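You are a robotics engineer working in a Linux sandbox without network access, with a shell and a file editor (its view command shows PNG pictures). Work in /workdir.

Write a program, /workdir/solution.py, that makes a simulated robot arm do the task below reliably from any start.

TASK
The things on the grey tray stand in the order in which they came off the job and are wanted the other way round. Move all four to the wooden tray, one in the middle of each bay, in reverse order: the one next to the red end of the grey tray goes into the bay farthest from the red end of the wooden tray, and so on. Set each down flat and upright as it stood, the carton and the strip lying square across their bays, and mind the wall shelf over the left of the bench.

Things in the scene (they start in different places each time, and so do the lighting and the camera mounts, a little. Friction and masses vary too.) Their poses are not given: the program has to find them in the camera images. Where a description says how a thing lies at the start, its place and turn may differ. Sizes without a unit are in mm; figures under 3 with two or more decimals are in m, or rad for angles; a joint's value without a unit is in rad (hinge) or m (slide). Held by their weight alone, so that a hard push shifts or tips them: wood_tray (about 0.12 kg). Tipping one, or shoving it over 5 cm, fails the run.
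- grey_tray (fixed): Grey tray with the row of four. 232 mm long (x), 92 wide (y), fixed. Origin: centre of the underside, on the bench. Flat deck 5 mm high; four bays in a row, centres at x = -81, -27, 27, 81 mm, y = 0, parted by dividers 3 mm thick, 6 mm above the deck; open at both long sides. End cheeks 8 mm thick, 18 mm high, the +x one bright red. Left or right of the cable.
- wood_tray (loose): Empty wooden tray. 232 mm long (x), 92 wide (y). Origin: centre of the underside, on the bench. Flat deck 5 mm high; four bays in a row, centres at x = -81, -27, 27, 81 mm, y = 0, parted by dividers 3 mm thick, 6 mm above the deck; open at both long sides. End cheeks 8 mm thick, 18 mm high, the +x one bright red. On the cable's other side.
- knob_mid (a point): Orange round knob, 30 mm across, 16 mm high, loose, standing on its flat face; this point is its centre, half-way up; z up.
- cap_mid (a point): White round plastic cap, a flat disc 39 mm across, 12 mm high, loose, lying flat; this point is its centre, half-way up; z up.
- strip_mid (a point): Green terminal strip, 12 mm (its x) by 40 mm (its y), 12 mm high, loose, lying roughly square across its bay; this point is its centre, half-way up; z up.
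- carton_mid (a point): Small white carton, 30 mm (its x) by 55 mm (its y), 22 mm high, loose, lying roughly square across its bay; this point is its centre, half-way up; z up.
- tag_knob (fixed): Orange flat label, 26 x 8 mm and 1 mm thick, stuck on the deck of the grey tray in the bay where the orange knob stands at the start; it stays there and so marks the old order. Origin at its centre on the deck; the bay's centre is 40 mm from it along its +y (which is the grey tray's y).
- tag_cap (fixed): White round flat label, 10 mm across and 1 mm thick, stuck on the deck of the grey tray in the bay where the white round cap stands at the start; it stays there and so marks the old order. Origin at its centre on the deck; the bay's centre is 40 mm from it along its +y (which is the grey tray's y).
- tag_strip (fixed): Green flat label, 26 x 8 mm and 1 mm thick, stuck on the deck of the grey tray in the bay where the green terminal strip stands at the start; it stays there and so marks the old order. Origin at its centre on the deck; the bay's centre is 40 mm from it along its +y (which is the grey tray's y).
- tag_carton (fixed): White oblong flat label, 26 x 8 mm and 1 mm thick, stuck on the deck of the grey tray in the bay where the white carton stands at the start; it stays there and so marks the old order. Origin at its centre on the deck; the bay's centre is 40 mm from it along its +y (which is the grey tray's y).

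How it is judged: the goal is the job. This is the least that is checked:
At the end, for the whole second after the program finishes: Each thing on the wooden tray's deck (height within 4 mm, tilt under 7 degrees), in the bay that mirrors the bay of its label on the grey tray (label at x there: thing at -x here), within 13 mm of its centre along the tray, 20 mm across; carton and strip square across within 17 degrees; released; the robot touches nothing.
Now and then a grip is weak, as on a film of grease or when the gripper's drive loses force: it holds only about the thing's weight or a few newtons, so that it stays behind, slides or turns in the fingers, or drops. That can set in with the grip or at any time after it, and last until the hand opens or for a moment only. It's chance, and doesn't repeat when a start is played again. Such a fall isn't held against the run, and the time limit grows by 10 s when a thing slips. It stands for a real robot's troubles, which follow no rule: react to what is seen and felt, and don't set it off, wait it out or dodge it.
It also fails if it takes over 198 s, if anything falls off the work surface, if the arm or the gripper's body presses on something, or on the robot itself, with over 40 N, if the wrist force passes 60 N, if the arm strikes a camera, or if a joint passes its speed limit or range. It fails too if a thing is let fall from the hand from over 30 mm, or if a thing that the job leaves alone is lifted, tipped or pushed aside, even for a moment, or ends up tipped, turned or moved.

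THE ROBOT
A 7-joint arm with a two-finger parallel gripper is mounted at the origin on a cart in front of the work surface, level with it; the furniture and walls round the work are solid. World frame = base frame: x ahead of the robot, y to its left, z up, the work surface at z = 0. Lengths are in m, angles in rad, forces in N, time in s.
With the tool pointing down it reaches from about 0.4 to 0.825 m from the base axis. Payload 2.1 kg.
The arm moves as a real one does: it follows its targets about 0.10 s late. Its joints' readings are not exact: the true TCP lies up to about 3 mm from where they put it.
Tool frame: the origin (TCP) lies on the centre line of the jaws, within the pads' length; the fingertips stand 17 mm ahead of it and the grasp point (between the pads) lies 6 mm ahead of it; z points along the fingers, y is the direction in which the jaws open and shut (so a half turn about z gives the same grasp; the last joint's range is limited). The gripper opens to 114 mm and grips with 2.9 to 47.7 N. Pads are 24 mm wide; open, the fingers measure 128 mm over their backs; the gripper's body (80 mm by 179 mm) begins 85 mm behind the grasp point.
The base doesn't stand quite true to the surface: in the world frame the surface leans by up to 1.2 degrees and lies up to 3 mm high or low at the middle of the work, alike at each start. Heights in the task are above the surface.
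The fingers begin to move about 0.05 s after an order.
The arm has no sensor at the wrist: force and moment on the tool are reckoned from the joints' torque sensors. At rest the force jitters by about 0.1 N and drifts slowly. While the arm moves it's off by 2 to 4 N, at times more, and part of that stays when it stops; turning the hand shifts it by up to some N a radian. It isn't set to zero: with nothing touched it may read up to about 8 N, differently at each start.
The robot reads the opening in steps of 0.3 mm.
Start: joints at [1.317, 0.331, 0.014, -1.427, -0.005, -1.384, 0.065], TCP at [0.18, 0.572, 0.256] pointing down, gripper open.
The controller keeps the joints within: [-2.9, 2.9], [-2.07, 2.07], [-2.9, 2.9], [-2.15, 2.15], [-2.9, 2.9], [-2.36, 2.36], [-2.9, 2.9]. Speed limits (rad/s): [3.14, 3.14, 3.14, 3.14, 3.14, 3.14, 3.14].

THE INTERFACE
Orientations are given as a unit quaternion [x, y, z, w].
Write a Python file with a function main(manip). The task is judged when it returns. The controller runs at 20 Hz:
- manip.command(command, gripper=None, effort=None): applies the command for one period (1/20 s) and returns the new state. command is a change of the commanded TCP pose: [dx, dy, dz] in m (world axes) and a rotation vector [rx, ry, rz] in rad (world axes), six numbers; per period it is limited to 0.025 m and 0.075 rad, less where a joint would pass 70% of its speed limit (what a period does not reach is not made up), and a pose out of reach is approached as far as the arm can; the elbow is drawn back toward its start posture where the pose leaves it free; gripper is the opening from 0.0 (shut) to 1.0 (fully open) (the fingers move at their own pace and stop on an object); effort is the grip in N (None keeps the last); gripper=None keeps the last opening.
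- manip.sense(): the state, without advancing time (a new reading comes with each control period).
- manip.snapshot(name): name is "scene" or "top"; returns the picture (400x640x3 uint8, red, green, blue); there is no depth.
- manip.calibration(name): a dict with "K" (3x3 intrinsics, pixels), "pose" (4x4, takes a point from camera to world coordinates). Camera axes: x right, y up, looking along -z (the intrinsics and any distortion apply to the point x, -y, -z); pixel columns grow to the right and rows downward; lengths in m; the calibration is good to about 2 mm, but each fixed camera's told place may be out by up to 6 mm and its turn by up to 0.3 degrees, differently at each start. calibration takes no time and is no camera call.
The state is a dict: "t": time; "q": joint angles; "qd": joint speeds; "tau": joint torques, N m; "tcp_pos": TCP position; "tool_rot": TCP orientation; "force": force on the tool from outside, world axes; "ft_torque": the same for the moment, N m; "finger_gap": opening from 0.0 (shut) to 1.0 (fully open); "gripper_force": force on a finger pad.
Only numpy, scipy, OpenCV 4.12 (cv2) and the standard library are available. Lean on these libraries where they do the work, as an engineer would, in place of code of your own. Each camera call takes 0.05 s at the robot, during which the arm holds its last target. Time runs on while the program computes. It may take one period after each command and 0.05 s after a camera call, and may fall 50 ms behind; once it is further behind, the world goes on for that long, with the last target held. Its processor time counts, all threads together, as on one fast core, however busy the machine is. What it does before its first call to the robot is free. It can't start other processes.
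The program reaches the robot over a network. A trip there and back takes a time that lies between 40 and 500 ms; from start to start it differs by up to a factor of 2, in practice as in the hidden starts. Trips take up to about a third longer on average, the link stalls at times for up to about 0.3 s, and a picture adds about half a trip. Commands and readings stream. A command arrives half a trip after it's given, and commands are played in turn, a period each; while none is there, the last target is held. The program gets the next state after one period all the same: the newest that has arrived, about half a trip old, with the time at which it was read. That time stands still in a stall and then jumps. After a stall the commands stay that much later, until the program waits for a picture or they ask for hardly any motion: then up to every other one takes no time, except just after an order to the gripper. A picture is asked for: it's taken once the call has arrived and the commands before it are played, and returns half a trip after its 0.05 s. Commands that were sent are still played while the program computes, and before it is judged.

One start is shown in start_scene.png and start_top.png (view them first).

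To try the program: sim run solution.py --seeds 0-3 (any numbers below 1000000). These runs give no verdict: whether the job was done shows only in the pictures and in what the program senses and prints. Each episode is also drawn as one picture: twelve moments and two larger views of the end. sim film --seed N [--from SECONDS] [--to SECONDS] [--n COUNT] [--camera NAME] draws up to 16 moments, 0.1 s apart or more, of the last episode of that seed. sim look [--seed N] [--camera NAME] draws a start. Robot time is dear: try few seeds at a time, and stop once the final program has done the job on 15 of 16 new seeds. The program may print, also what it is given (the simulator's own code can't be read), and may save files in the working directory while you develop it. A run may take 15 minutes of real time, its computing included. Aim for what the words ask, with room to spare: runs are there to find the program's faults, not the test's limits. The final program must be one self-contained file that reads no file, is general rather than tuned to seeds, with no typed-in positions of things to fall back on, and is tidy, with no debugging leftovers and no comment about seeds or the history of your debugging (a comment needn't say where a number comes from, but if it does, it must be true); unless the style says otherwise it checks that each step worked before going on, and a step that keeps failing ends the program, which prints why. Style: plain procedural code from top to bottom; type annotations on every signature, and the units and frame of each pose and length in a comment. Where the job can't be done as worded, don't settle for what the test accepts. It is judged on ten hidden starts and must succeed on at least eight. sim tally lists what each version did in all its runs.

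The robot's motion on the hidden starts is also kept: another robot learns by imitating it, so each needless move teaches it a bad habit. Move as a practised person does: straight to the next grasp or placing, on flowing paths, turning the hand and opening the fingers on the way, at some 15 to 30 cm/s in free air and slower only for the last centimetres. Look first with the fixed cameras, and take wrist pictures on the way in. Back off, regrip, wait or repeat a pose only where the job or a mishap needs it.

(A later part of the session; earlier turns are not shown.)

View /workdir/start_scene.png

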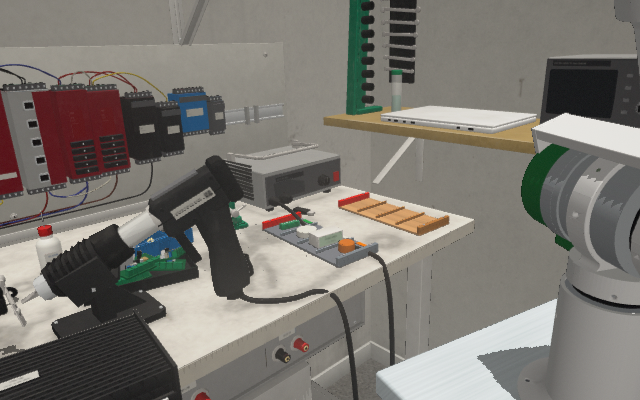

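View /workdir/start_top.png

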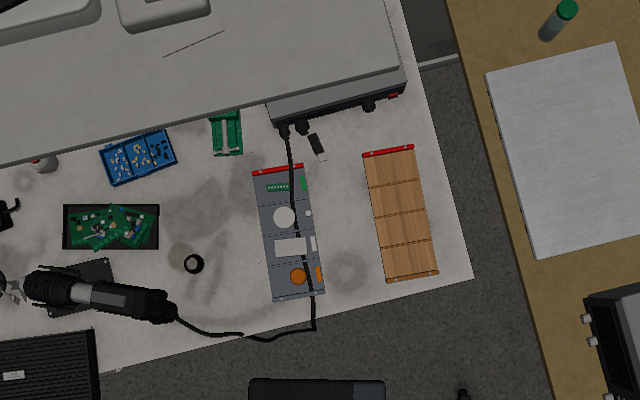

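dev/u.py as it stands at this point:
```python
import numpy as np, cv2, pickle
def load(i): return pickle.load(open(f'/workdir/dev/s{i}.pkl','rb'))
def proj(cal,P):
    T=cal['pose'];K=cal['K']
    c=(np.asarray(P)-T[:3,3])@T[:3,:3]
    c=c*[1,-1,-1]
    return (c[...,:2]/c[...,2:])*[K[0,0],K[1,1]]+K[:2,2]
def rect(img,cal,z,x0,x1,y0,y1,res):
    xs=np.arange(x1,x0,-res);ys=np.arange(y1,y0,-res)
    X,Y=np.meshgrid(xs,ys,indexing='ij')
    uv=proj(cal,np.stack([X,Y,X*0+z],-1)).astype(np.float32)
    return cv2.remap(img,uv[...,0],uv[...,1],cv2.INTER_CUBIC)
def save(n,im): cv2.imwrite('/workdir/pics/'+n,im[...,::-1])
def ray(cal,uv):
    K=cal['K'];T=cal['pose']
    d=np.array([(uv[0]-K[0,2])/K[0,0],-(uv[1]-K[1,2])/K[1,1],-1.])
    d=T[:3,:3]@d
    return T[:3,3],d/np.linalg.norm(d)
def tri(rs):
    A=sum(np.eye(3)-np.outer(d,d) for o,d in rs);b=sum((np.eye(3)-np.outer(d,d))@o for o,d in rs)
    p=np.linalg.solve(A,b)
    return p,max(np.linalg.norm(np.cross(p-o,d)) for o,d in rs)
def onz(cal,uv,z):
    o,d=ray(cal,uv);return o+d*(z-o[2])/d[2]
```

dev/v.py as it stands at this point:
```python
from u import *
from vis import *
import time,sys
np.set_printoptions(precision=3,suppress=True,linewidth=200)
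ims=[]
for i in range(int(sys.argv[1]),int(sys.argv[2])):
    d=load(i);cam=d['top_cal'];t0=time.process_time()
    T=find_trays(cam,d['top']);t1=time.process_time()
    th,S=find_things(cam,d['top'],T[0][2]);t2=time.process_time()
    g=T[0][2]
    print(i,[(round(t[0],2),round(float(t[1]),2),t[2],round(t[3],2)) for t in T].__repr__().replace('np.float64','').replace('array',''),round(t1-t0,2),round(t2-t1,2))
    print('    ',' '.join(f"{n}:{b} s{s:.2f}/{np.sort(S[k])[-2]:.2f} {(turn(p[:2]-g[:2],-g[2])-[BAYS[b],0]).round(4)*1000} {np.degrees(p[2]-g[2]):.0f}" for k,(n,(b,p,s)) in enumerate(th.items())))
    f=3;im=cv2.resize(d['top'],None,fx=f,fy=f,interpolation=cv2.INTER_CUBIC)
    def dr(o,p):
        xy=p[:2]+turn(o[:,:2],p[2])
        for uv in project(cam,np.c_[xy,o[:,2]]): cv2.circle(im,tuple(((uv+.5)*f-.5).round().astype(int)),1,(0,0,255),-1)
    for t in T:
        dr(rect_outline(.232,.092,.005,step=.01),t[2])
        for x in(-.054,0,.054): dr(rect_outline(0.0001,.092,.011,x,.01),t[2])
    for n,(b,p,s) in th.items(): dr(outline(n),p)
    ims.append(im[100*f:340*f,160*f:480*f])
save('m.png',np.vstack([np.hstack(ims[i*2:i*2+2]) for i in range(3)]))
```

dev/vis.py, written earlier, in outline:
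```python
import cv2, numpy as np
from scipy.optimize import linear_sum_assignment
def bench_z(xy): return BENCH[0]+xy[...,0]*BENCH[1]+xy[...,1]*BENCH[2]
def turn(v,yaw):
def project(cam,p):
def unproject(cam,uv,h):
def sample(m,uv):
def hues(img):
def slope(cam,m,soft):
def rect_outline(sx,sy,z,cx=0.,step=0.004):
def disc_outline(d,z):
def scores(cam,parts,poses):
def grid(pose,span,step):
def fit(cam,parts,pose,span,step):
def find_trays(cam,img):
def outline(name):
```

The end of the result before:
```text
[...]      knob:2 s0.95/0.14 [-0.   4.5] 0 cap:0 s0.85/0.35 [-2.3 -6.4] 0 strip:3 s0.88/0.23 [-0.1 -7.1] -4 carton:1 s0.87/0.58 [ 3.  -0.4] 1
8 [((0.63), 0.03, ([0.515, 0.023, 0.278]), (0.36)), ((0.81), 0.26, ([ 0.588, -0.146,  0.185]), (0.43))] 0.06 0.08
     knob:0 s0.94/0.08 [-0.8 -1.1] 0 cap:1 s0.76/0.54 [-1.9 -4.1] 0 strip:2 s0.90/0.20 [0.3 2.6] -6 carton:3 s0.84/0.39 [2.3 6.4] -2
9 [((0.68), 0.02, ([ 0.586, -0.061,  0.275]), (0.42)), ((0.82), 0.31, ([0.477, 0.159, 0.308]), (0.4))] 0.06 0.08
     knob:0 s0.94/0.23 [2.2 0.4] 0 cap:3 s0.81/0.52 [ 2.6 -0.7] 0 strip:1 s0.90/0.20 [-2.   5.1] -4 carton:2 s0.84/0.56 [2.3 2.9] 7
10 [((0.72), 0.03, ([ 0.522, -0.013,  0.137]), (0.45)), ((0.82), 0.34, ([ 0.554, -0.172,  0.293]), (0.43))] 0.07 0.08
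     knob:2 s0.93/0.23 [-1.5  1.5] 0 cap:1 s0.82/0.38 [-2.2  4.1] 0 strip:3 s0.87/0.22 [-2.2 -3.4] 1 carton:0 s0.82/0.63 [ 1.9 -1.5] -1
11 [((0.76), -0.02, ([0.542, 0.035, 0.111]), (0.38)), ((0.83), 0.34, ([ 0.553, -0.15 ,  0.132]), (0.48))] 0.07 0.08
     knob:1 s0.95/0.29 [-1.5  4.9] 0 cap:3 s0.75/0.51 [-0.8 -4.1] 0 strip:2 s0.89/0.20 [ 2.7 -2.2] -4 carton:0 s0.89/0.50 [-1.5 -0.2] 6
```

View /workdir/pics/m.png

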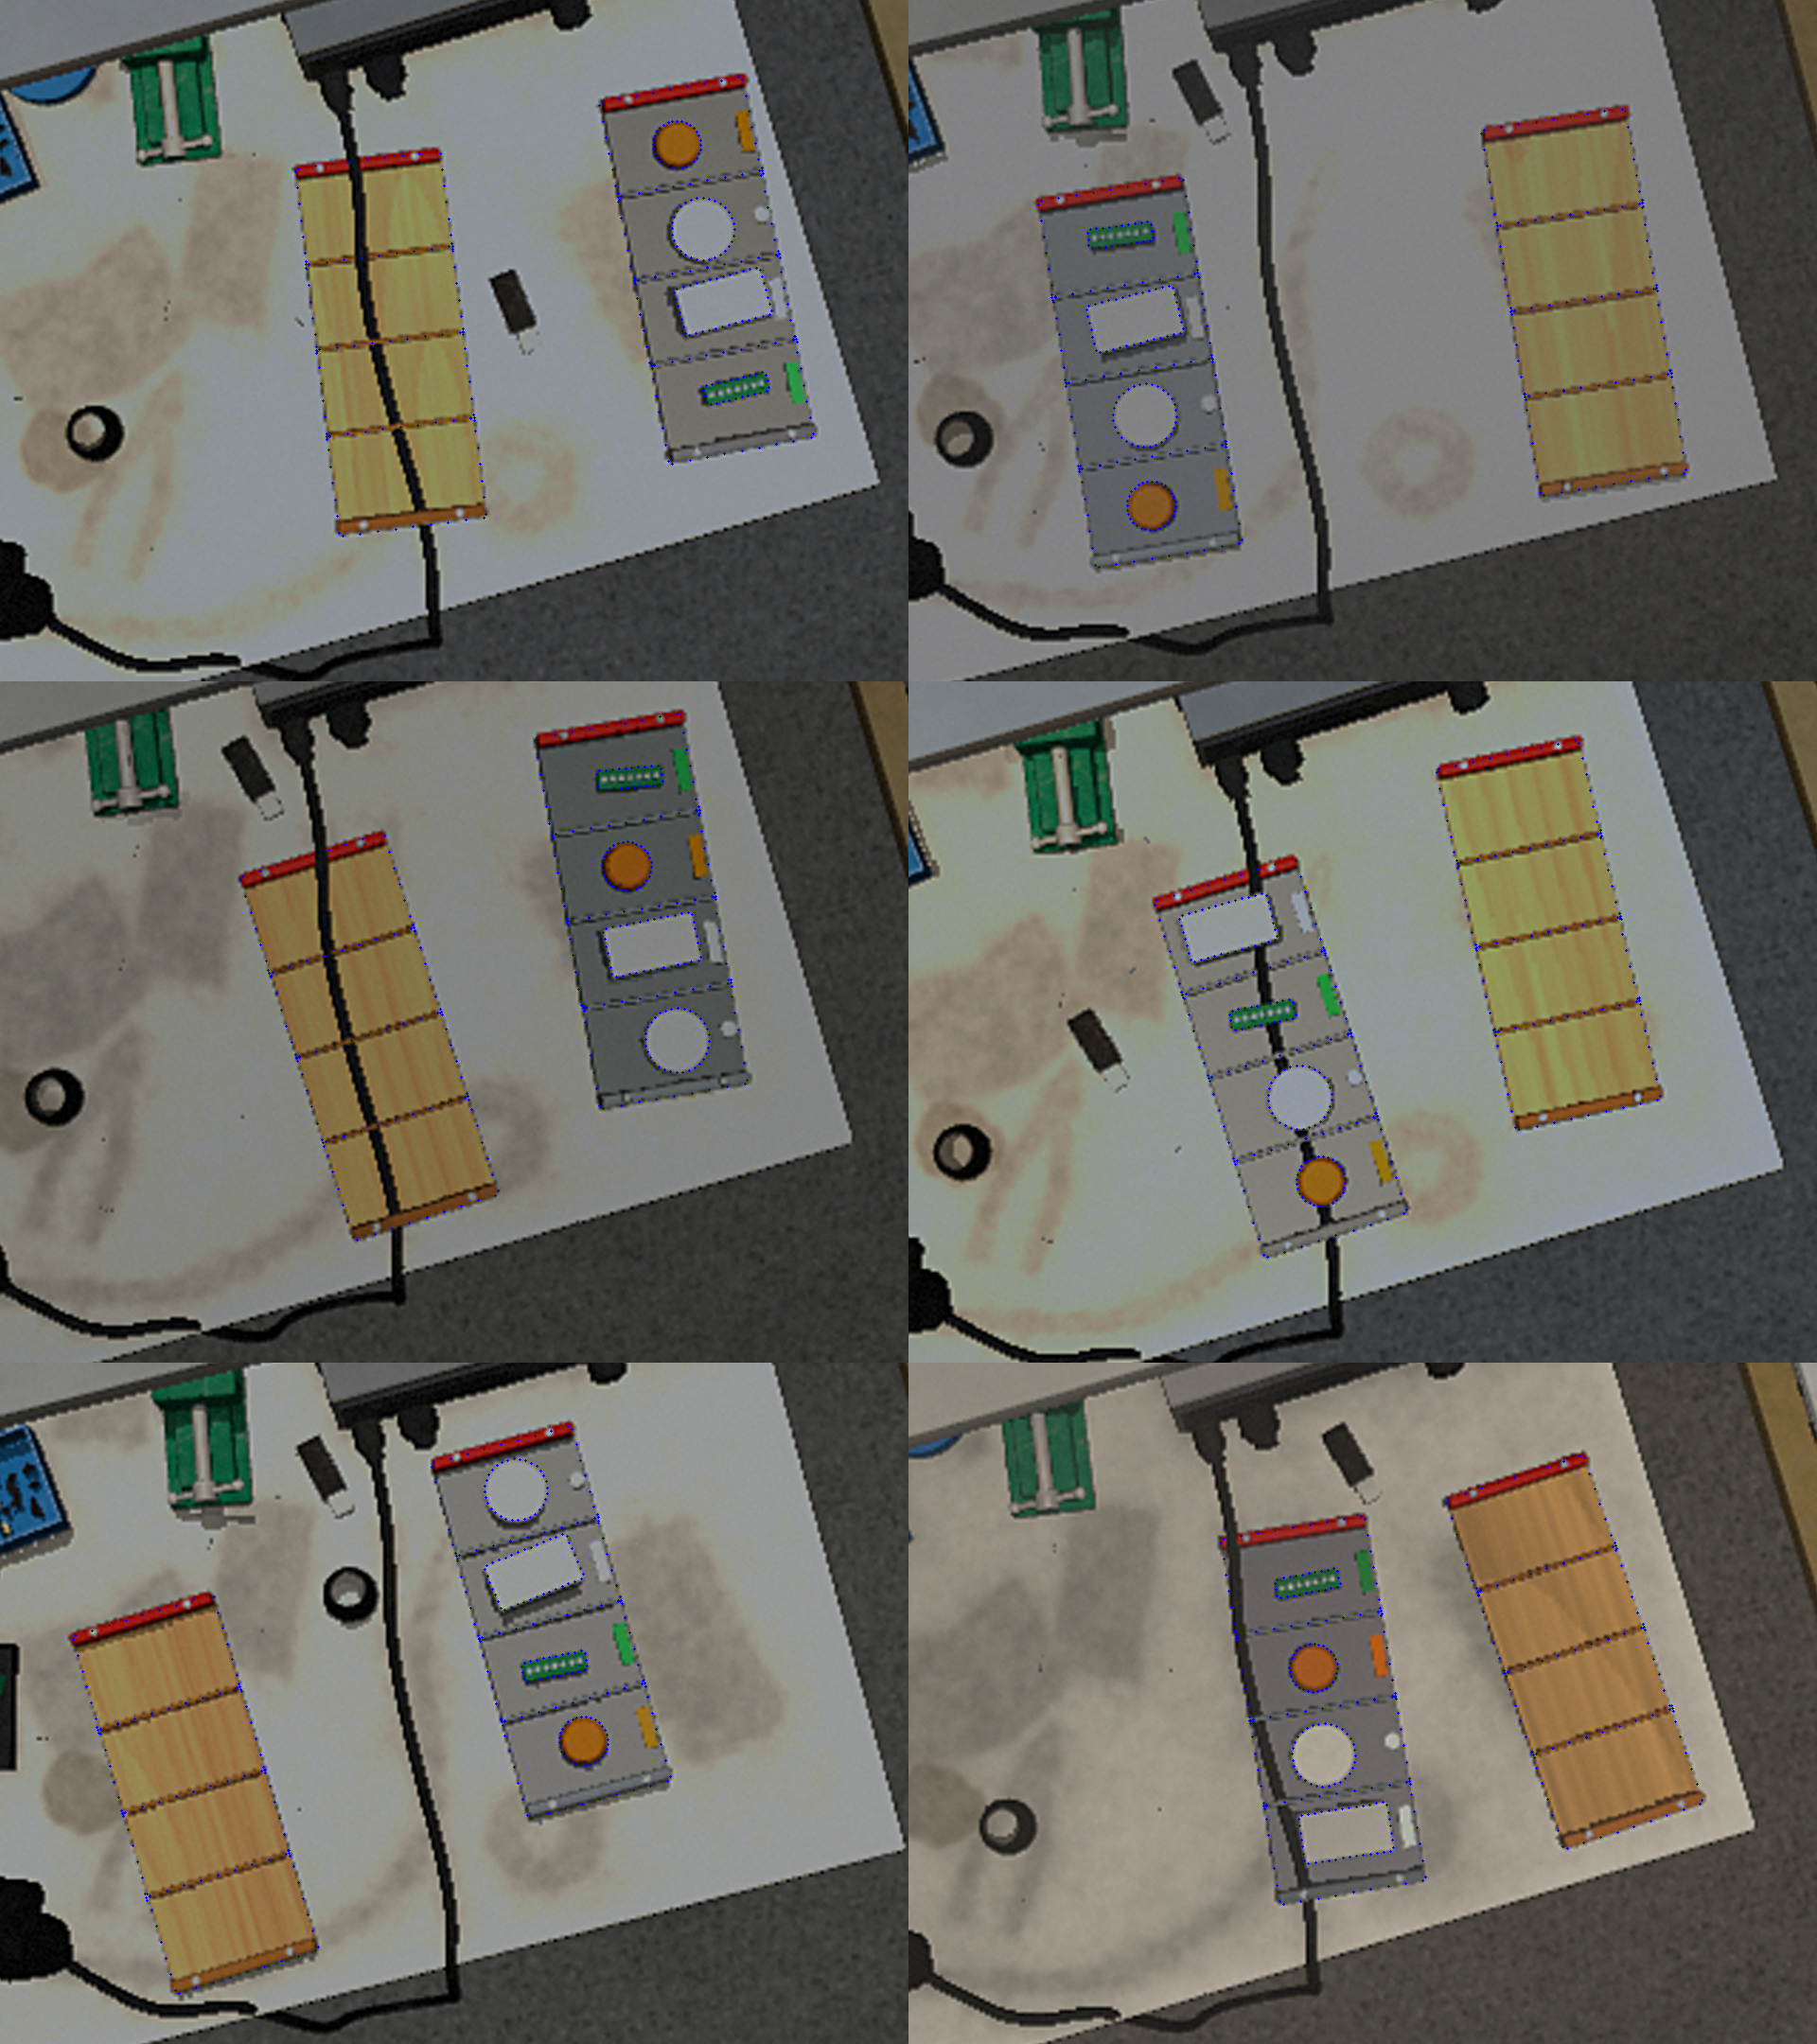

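```bash
cd /workdir/dev; cat > v.py <<'E'
from u import *
def avg(n,P):
    o=[]
    for i in range(12):
        d=load(i);uv=proj(d[n+'_cal'],P).astype(np.float32);o.append(cv2.remap(d[n],uv[...,0],uv[...,1],cv2.INTER_CUBIC))
    return (255*(np.median(o,0)/255)**0.6).astype(np.uint8)
def gridim(im,rows,cols,st=0.02):
    for v in np.arange(-1,1,st):
        if rows.min()<v<rows.max(): r=np.abs(rows-v).argmin();im[r,::3]=(255,255,0);cv2.putText(im,'%.2f'%v,(0,r),0,.4,(255,0,0))
        if cols.min()<v<cols.max(): c=np.abs(cols-v).argmin();im[::3,c]=(255,255,0);cv2.putText(im,'%.2f'%v,(c,12),0,.35,(255,0,0))
    return im
ys=np.arange(0.46,0.14,-0.0005);zs=np.arange(0.25,-0.02,-0.0005)
Z,Y=np.meshgrid(zs,ys,indexing='ij')
a=gridim(avg('scene',np.dstack([0.383+(Y-0.24)*0.15,Y,Z])),zs,ys)
xs=np.arange(0.53,0.26,-0.0005)[:len(zs)];X,Y=np.meshgrid(xs,ys,indexing='ij')
b=gridim(avg('top',np.dstack([X,Y,X*0+0.16])),xs,ys)
c=gridim(avg('top',np.dstack([X,Y,X*0+0.03])),xs,ys)
xs=np.arange(0.84,0.3,-0.001)[:len(zs)];ys2=np.arange(0.24,-0.42,-0.001)[:len(ys)];X,Y=np.meshgrid(xs,ys2,indexing='ij')
e=gridim(avg('top',np.dstack([X,Y,X*0+0.16])),xs,ys2,.04)
f=gridim(avg('top',np.dstack([X,Y,X*0+0.09])),xs,ys2,.04)
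g=gridim(avg('top',np.dstack([X,Y,X*0+0.0])),xs,ys2,.04)
save('m.png',np.vstack([np.hstack([a,b,c]),np.hstack([e,f,g])]))
E
python3 v.py
```

View /workdir/pics/m.png

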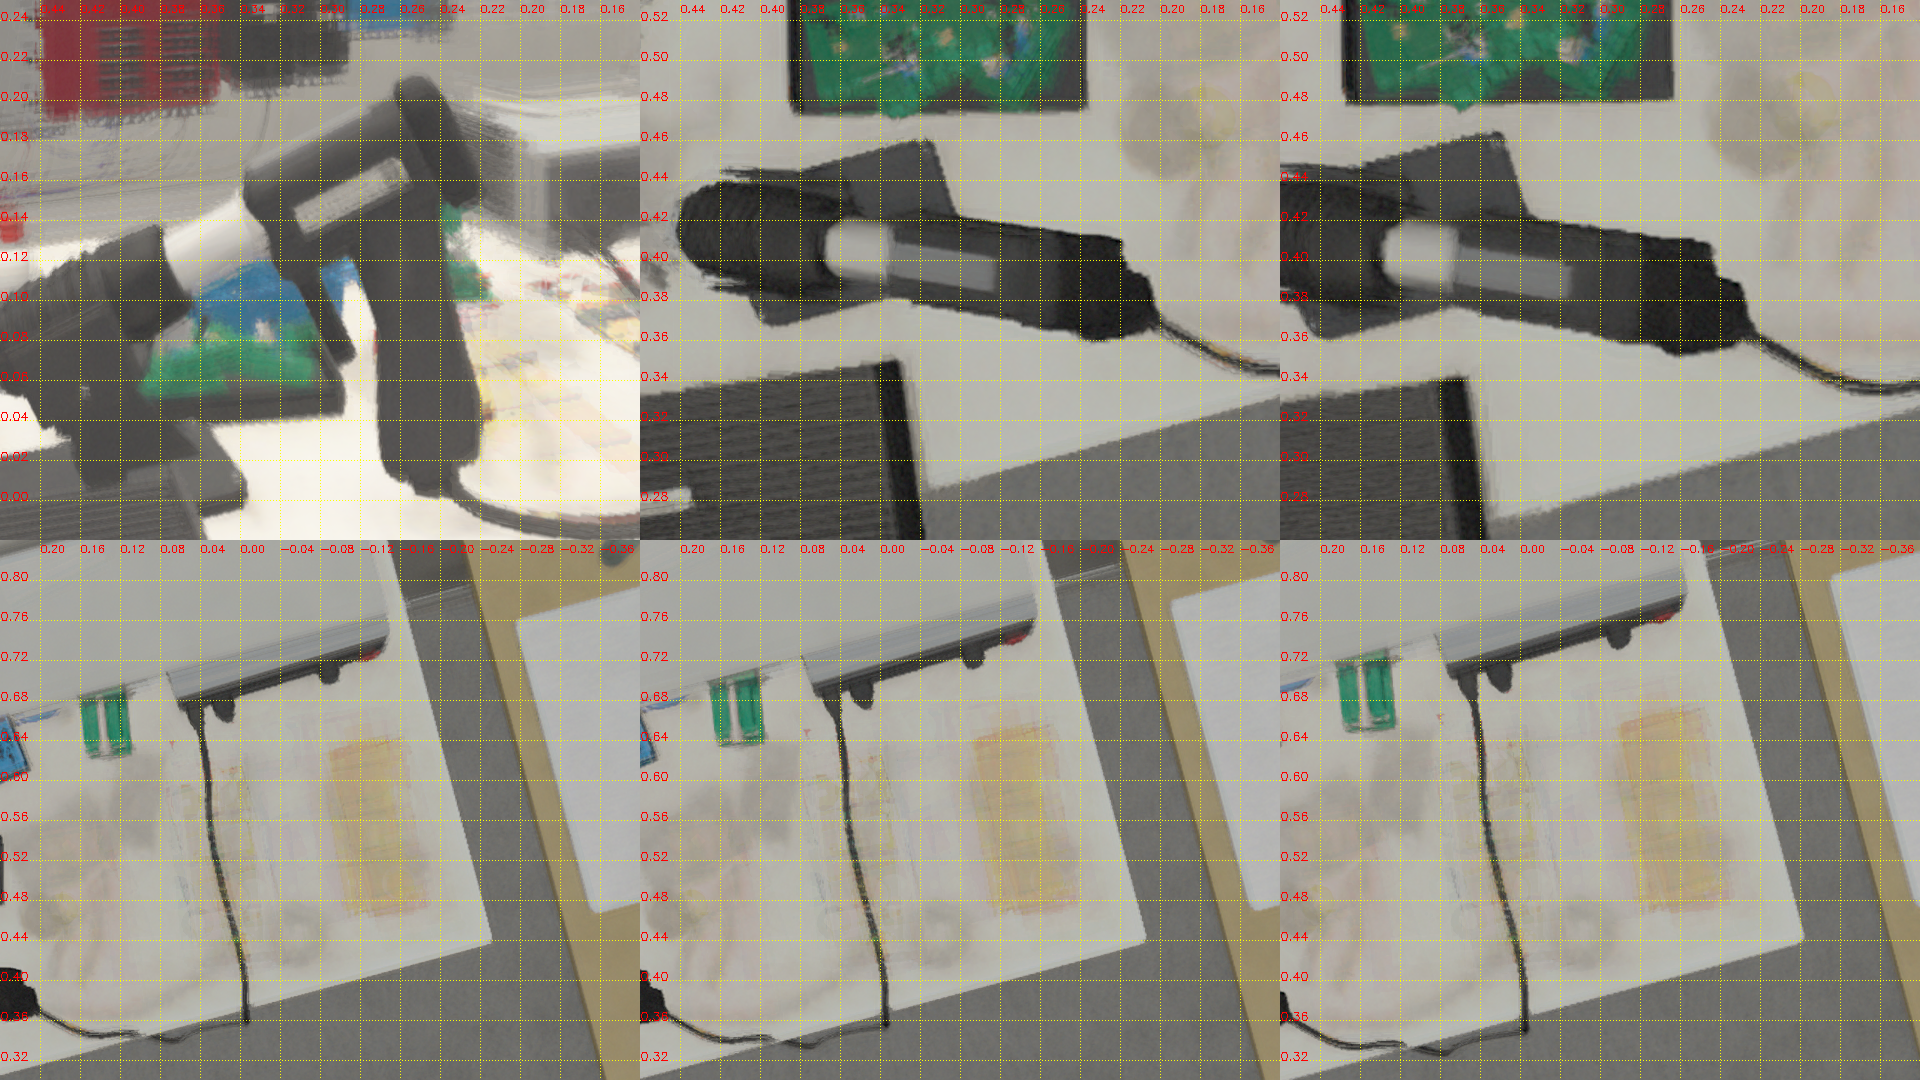

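```bash
cd /workdir; mkdir -p dev/looks; time (for s in $(seq 100 159); do f=$(sim look --seed $s --camera top | awk '{print $2}'); mv $f dev/looks/t$s.png; done); cd dev; cat > reg.py <<'E'
from u import *
from vis import *
import glob
np.set_printoptions(precision=3,suppress=True,linewidth=200)
d=load(1);ref=d['top'];cam=d['top_cal'];sift=cv2.SIFT_create(contrastThreshold=0.01)
eq=lambda im:cv2.equalizeHist(cv2.cvtColor(im,cv2.COLOR_RGB2GRAY))
k0,d0=sift.detectAndCompute(eq(ref),None);out={}
for f in sorted(glob.glob('looks/t*.png')):
    im=cv2.imread(f)[...,::-1].copy();k,dd=sift.detectAndCompute(eq(im),None)
    m=[a for a,b in cv2.BFMatcher().knnMatch(dd,d0,2) if a.distance<.8*b.distance]
    A=np.float32([k[a.queryIdx].pt for a in m]);B=np.float32([k0[a.trainIdx].pt for a in m])
    ok=(B[:,0]<470)&(B[:,1]>110)&(B[:,1]<340)
    H,inl=cv2.estimateAffinePartial2D(A[ok],B[ok],ransacReprojThreshold=1.5)
    w=cv2.warpAffine(im,H,(640,400),flags=cv2.INTER_CUBIC)
    T=find_trays(cam,w)
    if len(T)!=2: print(f,'BAD',len(T));continue
    th,S=find_things(cam,w,T[0][2]);s=int(f[7:10]);out[s]=(w,T,th)
    v=[-.2588*t[2][0]+.966*t[2][1] for t in T]
    print(s,inl.sum(),T[0][2],T[1][2],'v',np.array(v),np.array([T[0][0],T[1][0],T[1][1]]),[n for n in sorted(th,key=lambda n:th[n][0])],np.array([t[2] for t in th.values()]))
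pickle.dump(out,open('reg.pkl','wb'))
E
python3 reg.py
```

```bash
cd /workdir/dev; cat > kin.py <<'E'
import numpy as np
from scipy.spatial.transform import Rotation as R
PP=np.array([[0,0,0],[0,.0664,.2136],[0,0,0],[0,-.0673,.475],[0,0,0],[0,-.0361,.4515],[0,0,0]]);SG=[1,1,1,-1,1,-1,1]
def fk(q):
    T=np.eye(4);out=[]
    for i in range(7):
        A=np.eye(4);A[:3,3]=PP[i];A[:3,:3]=R.from_euler('zy'[i%2],q[i]*SG[i]).as_matrix();T=T@A;out.append(T.copy())
    return out
if __name__=='__main__':
  import pickle
  s=pickle.load(open('ex1.pkl','rb'))['shots'][3][2];print(fk(s['q'])[-1],s['tcp_pos'],s['q'])
E
python3 kin.py; cat > v3.py <<'E'
from kin import *
import pickle
from scipy.optimize import least_squares
L=[s for _,_,s in pickle.load(open('ex1.pkl','rb'))['log']]
print(np.array([np.linalg.inv(fk(s['q'])[-1])@np.r_[s['tcp_pos'],1] for s in L[::40]]).round(4))
for q3 in (-.8,-.6,-.4,-.2,0,.2,.4):
  def f(x):
    T=fk([0,x[0],q3,-2.15,x[1],x[2],0])[-1];return [T[0,2],T[1,2],T[2,3]-.3232-.026]
  x=least_squares(f,[.3,0,-.8]).x;T=fk([0,x[0],q3,-2.15,x[1],x[2],0])[-1];print(q3,np.hypot(*T[:2,3]))
E
python3 v3.py
```

```text
100 99 [0.536 0.036 0.129] [ 0.593 -0.123  0.334] v [-0.104 -0.272] [0.739 0.787 0.316] ['strip', 'knob', 'cap', 'carton'] [0.911 0.856 0.865 0.864]
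101 138 [ 0.556 -0.057  0.237] [0.513 0.101 0.177] v [-0.199 -0.035] [0.79  0.808 0.309] ['carton', 'cap', 'strip', 'knob'] [0.943 0.849 0.901 0.835]
102 248 [0.494 0.135 0.171] [ 0.536 -0.161  0.232] v [ 0.002 -0.295] [0.713 0.798 0.286] ['knob', 'cap', 'carton', 'strip'] [0.93  0.855 0.876 0.842]
103 166 [ 0.518 -0.015  0.306] [0.469 0.146 0.255] v [-0.148  0.02 ] [0.675 0.795 0.25 ] ['knob', 'carton', 'cap', 'strip'] [0.94  0.795 0.899 0.841]
104 169 [0.551 0.028 0.127] [ 0.599 -0.132  0.2  ] v [-0.115 -0.282] [0.746 0.818 0.311] ['cap', 'knob', 'strip', 'carton'] [0.943 0.835 0.896 0.831]
105 150 [0.544 0.021 0.231] [ 0.602 -0.139  0.239] v [-0.121 -0.29 ] [0.707 0.813 0.256] ['carton', 'knob', 'strip', 'cap'] [0.938 0.621 0.895 0.817]
106 157 [ 0.596 -0.119  0.211] [0.495 0.092 0.136] v [-0.269 -0.04 ] [0.771 0.822 0.332] ['cap', 'knob', 'carton', 'strip'] [0.948 0.892 0.878 0.899]
107 146 [0.51  0.122 0.265] [ 0.548 -0.129  0.329] v [-0.014 -0.267] [0.764 0.812 0.301] ['strip', 'carton', 'cap', 'knob'] [0.941 0.828 0.905 0.844]
108 157 [0.516 0.121 0.178] [ 0.541 -0.098  0.306] v [-0.016 -0.235] [0.718 0.83  0.331] ['knob', 'carton', 'strip', 'cap'] [0.94  0.837 0.903 0.828]
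109 171 [ 0.558 -0.065  0.193] [0.494 0.08  0.229] v [-0.207 -0.05 ] [0.727 0.817 0.324] ['strip', 'cap', 'knob', 'carton'] [0.941 0.806 0.906 0.809]
110 168 [ 0.553 -0.105  0.235] [0.517 0.069 0.274] v [-0.245 -0.067] [0.752 0.765 0.327] ['knob', 'cap', 'strip', 'carton'] [0.944 0.872 0.892 0.89 ]
111 209 [ 0.526 -0.003  0.255] [ 0.593 -0.118  0.324] v [-0.139 -0.268] [0.784 0.825 0.355] ['strip', 'cap', 'carton', 'knob'] [0.947 0.902 0.892 0.886]
112 150 [0.514 0.035 0.102] [ 0.548 -0.097  0.16 ] v [-0.099 -0.236] [0.791 0.829 0.349] ['strip', 'carton', 'knob', 'cap'] [0.945 0.789 0.898 0.873]
113 189 [0.496 0.13  0.237] [ 0.571 -0.166  0.137] v [-0.002 -0.308] [0.667 0.815 0.29 ] ['cap', 'strip', 'carton', 'knob'] [0.926 0.772 0.874 0.831]
114 191 [ 0.596 -0.105  0.269] [0.469 0.095 0.223] v [-0.256 -0.03 ] [0.739 0.808 0.239] ['strip', 'cap', 'carton', 'knob'] [0.945 0.78  0.903 0.774]
115 157 [ 0.555 -0.139  0.295] [0.53  0.014 0.197] v [-0.278 -0.124] [0.796 0.781 0.257] ['carton', 'cap', 'knob', 'strip'] [0.943 0.842 0.896 0.797]
116 158 [0.513 0.06  0.322] [ 0.575 -0.155  0.224] v [-0.075 -0.298] [0.744 0.776 0.264] ['carton', 'knob', 'strip', 'cap'] [0.918 0.821 0.878 0.806]
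117 215 [0.504 0.113 0.177] [ 0.524 -0.117  0.19 ] v [-0.022 -0.248] [0.768 0.818 0.318] ['cap', 'strip', 'knob', 'carton'] [0.942 0.881 0.894 0.881]
118 221 [ 0.542 -0.136  0.157] [0.509 0.132 0.315] v [-0.271 -0.004] [0.801 0.82  0.326] ['carton', 'strip', 'cap', 'knob'] [0.945 0.858 0.897 0.86 ]
119 153 [0.516 0.042 0.13 ] [ 0.544 -0.119  0.102] v [-0.092 -0.256] [0.722 0.807 0.299] ['strip', 'knob', 'carton', 'cap'] [0.934 0.715 0.896 0.821]
120 283 [0.5   0.095 0.253] [ 0.536 -0.115  0.188] v [-0.038 -0.25 ] [0.745 0.807 0.239] ['carton', 'strip', 'cap', 'knob'] [0.943 0.775 0.898 0.776]
121 129 [ 0.569 -0.005  0.233] [ 0.599 -0.172  0.189] v [-0.152 -0.322] [0.761 0.785 0.276] ['cap', 'strip', 'carton', 'knob'] [0.929 0.861 0.871 0.877]
122 144 [0.509 0.028 0.165] [ 0.557 -0.114  0.135] v [-0.105 -0.255] [0.727 0.779 0.295] ['knob', 'strip', 'carton', 'cap'] [0.919 0.74  0.864 0.846]
123 156 [ 0.521 -0.008  0.143] [0.475 0.14  0.162] v [-0.143  0.013] [0.739 0.827 0.339] ['carton', 'knob', 'strip', 'cap'] [0.947 0.906 0.892 0.906]
124 179 [ 0.528 -0.042  0.285] [0.48  0.175 0.239] v [-0.178  0.044] [0.754 0.771 0.334] ['carton', 'knob', 'cap', 'strip'] [0.932 0.778 0.894 0.77 ]
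125 130 [0.507 0.046 0.143] [ 0.545 -0.136  0.3  ] v [-0.086 -0.272] [0.73  0.794 0.294] ['cap', 'strip', 'carton', 'knob'] [0.908 0.835 0.871 0.84 ]
126 304 [0.49  0.107 0.33 ] [ 0.545 -0.179  0.319] v [-0.024 -0.314] [0.722 0.827 0.321] ['strip', 'carton', 'cap', 'knob'] [0.945 0.848 0.9   0.849]
127 224 [0.506 0.081 0.31 ] [ 0.554 -0.151  0.287] v [-0.053 -0.289] [0.731 0.812 0.308] ['carton', 'knob', 'cap', 'strip'] [0.928 0.812 0.878 0.802]
128 220 [ 0.562 -0.163  0.196] [0.518 0.014 0.301] v [-0.303 -0.121] [0.766 0.789 0.324] ['knob', 'cap', 'carton', 'strip'] [0.947 0.874 0.891 0.89 ]
129 242 [ 0.551 -0.169  0.318] [0.504 0.014 0.193] v [-0.306 -0.117] [0.74  0.799 0.317] ['carton', 'cap', 'knob', 'strip'] [0.946 0.876 0.891 0.873]
130 188 [ 0.577 -0.127  0.201] [0.51  0.024 0.219] v [-0.272 -0.109] [0.728 0.792 0.299] ['strip', 'cap', 'carton', 'knob'] [0.945 0.823 0.897 0.768]
131 137 [0.526 0.05  0.132] [ 0.573 -0.107  0.233] v [-0.088 -0.252] [0.755 0.815 0.322] ['carton', 'knob', 'strip', 'cap'] [0.939 0.879 0.894 0.87 ]
132 262 [ 0.57  -0.132  0.303] [0.518 0.056 0.321] v [-0.275 -0.08 ] [0.787 0.779 0.332] ['strip', 'knob', 'carton', 'cap'] [0.949 0.9   0.895 0.88 ]
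133 155 [0.509 0.054 0.241] [ 0.545 -0.171  0.311] v [-0.08  -0.306] [0.704 0.803 0.305] ['cap', 'strip', 'carton', 'knob'] [0.927 0.907 0.876 0.889]
134 221 [ 0.57  -0.088  0.28 ] [0.529 0.035 0.253] v [-0.233 -0.103] [0.741 0.765 0.317] ['strip', 'carton', 'cap', 'knob'] [0.935 0.859 0.846 0.865]
135 171 [0.506 0.112 0.328] [ 0.536 -0.037  0.214] v [-0.023 -0.174] [0.764 0.808 0.377] ['carton', 'strip', 'knob', 'cap'] [0.925 0.867 0.879 0.856]
136 144 [0.491 0.095 0.188] [ 0.544 -0.026  0.153] v [-0.036 -0.166] [0.762 0.785 0.289] ['cap', 'strip', 'knob', 'carton'] [0.914 0.651 0.902 0.793]
137 143 [ 0.563 -0.004  0.202] [ 0.595 -0.142  0.18 ] v [-0.15  -0.291] [0.6   0.833 0.338] ['knob', 'strip', 'cap', 'carton'] [0.942 0.841 0.9   0.884]
138 211 [0.511 0.007 0.324] [ 0.557 -0.174  0.151] v [-0.126 -0.313] [0.69  0.789 0.295] ['cap', 'strip', 'carton', 'knob'] [0.912 0.833 0.858 0.809]
139 217 [0.546 0.023 0.114] [ 0.598 -0.147  0.155] v [-0.119 -0.297] [0.75  0.807 0.303] ['cap', 'knob', 'strip', 'carton'] [0.929 0.861 0.879 0.817]
140 200 [0.552 0.007 0.149] [ 0.589 -0.146  0.149] v [-0.137 -0.293] [0.78  0.807 0.296] ['knob', 'cap', 'carton', 'strip'] [0.945 0.905 0.885 0.887]
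141 152 [ 0.601 -0.158  0.153] [0.462 0.177 0.173] v [-0.308  0.052] [0.746 0.822 0.36 ] ['strip', 'cap', 'carton', 'knob'] [0.943 0.898 0.893 0.86 ]
142 159 [ 0.515 -0.05   0.331] [0.476 0.124 0.163] v [-0.181 -0.003] [0.767 0.789 0.346] ['cap', 'strip', 'carton', 'knob'] [0.918 0.813 0.88  0.831]
143 221 [0.492 0.129 0.246] [ 0.554 -0.086  0.125] v [-0.002 -0.227] [0.772 0.804 0.316] ['strip', 'knob', 'cap', 'carton'] [0.927 0.862 0.877 0.869]
144 207 [ 0.541 -0.07   0.121] [0.5   0.108 0.287] v [-0.208 -0.025] [0.678 0.773 0.234] ['strip', 'carton', 'cap', 'knob'] [0.915 0.794 0.877 0.822]
145 134 [0.529 0.009 0.163] [ 0.607 -0.166  0.294] v [-0.128 -0.317] [0.766 0.821 0.316] ['carton', 'knob', 'cap', 'strip'] [0.937 0.844 0.9   0.834]
146 178 [0.523 0.024 0.177] [ 0.577 -0.101  0.272] v [-0.112 -0.247] [0.664 0.802 0.298] ['strip', 'carton', 'knob', 'cap'] [0.92  0.809 0.875 0.871]
147 225 [ 0.581 -0.112  0.238] [0.504 0.132 0.265] v [-0.259 -0.003] [0.727 0.826 0.343] ['strip', 'carton', 'cap', 'knob'] [0.943 0.853 0.903 0.847]
148 148 [ 0.519 -0.06   0.251] [0.484 0.108 0.147] v [-0.192 -0.021] [0.721 0.788 0.327] ['knob', 'cap', 'carton', 'strip'] [0.943 0.841 0.896 0.824]
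149 235 [0.515 0.017 0.268] [ 0.547 -0.114  0.329] v [-0.117 -0.252] [0.739 0.826 0.344] ['cap', 'strip', 'carton', 'knob'] [0.937 0.818 0.9   0.816]
150 178 [0.485 0.156 0.182] [ 0.537 -0.041  0.13 ] v [ 0.026 -0.178] [0.763 0.817 0.323] ['strip', 'knob', 'carton', 'cap'] [0.939 0.787 0.898 0.783]
looks/t151.png BAD 1
152 265 [ 0.569 -0.132  0.228] [0.49  0.115 0.185] v [-0.275 -0.016] [0.765 0.817 0.302] ['carton', 'knob', 'strip', 'cap'] [0.944 0.868 0.897 0.851]
153 145 [0.501 0.14  0.305] [ 0.514 -0.007  0.243] v [ 0.005 -0.14 ] [0.768 0.691 0.316] ['cap', 'strip', 'carton', 'knob'] [0.931 0.847 0.876 0.875]
154 147 [0.544 0.015 0.159] [ 0.605 -0.134  0.318] v [-0.126 -0.286] [0.754 0.81  0.302] ['cap', 'knob', 'carton', 'strip'] [0.945 0.916 0.689 0.876]
155 176 [0.514 0.015 0.245] [ 0.586 -0.114  0.296] v [-0.119 -0.261] [0.729 0.672 0.193] ['knob', 'carton', 'cap', 'strip'] [0.942 0.811 0.854 0.847]
156 164 [ 0.543 -0.128  0.121] [0.482 0.104 0.264] v [-0.264 -0.024] [0.733 0.814 0.337] ['carton', 'knob', 'cap', 'strip'] [0.945 0.867 0.899 0.857]
157 179 [ 0.569 -0.157  0.16 ] [0.516 0.021 0.279] v [-0.299 -0.113] [0.78  0.794 0.292] ['cap', 'knob', 'strip', 'carton'] [0.949 0.893 0.889 0.896]
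158 180 [ 0.518 -0.098  0.235] [0.497 0.166 0.323] v [-0.229  0.032] [0.715 0.786 0.28 ] ['cap', 'strip', 'knob', 'carton'] [0.921 0.85  0.857 0.859]
159 134 [0.522 0.012 0.176] [0.487 0.141 0.316] v [-0.124  0.011] [0.75  0.798 0.345] ['carton', 'cap', 'strip', 'knob'] [0.935 0.779 0.898 0.763]

real	4m8.984s
user	0m2.474s
sys	0m1.302s
```

```text
[[-9.80314399e-01 -1.97378745e-01  5.03083282e-03  4.99424933e-01]
 [-1.97380739e-01  9.80326901e-01  1.02030807e-04 -1.30118319e-04]
 [-4.95199947e-03 -8.92967231e-04 -9.99987340e-01  4.17498335e-01]
 [ 0.00000000e+00  0.00000000e+00  0.00000000e+00  1.00000000e+00]] [ 5.01066983e-01 -3.58959769e-05  9.43910064e-02] [ 0.24106888  0.3030168  -0.19739796 -1.87036312  0.07081344 -0.96988604
 -0.18602666]
[[-0.000e+00  1.000e-04  3.231e-01  1.000e+00]
 [-0.000e+00  1.000e-04  3.231e-01  1.000e+00]
 [-0.000e+00  1.000e-04  3.231e-01  1.000e+00]
 [-0.000e+00  1.000e-04  3.231e-01  1.000e+00]
 [-0.000e+00  0.000e+00  3.231e-01  1.000e+00]
 [-1.000e-04 -0.000e+00  3.231e-01  1.000e+00]
 [-0.000e+00  1.000e-04  3.231e-01  1.000e+00]
 [ 0.000e+00  0.000e+00  3.231e-01  1.000e+00]
 [-0.000e+00  0.000e+00  3.231e-01  1.000e+00]]
-0.8 0.368508891180569
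-0.6 0.3808042486582829
-0.4 0.39381300568090905
-0.2 0.40746614200657594
0 0.42152521079275307
0.2 0.43566572166810974
0.4 0.44954310070439385
```

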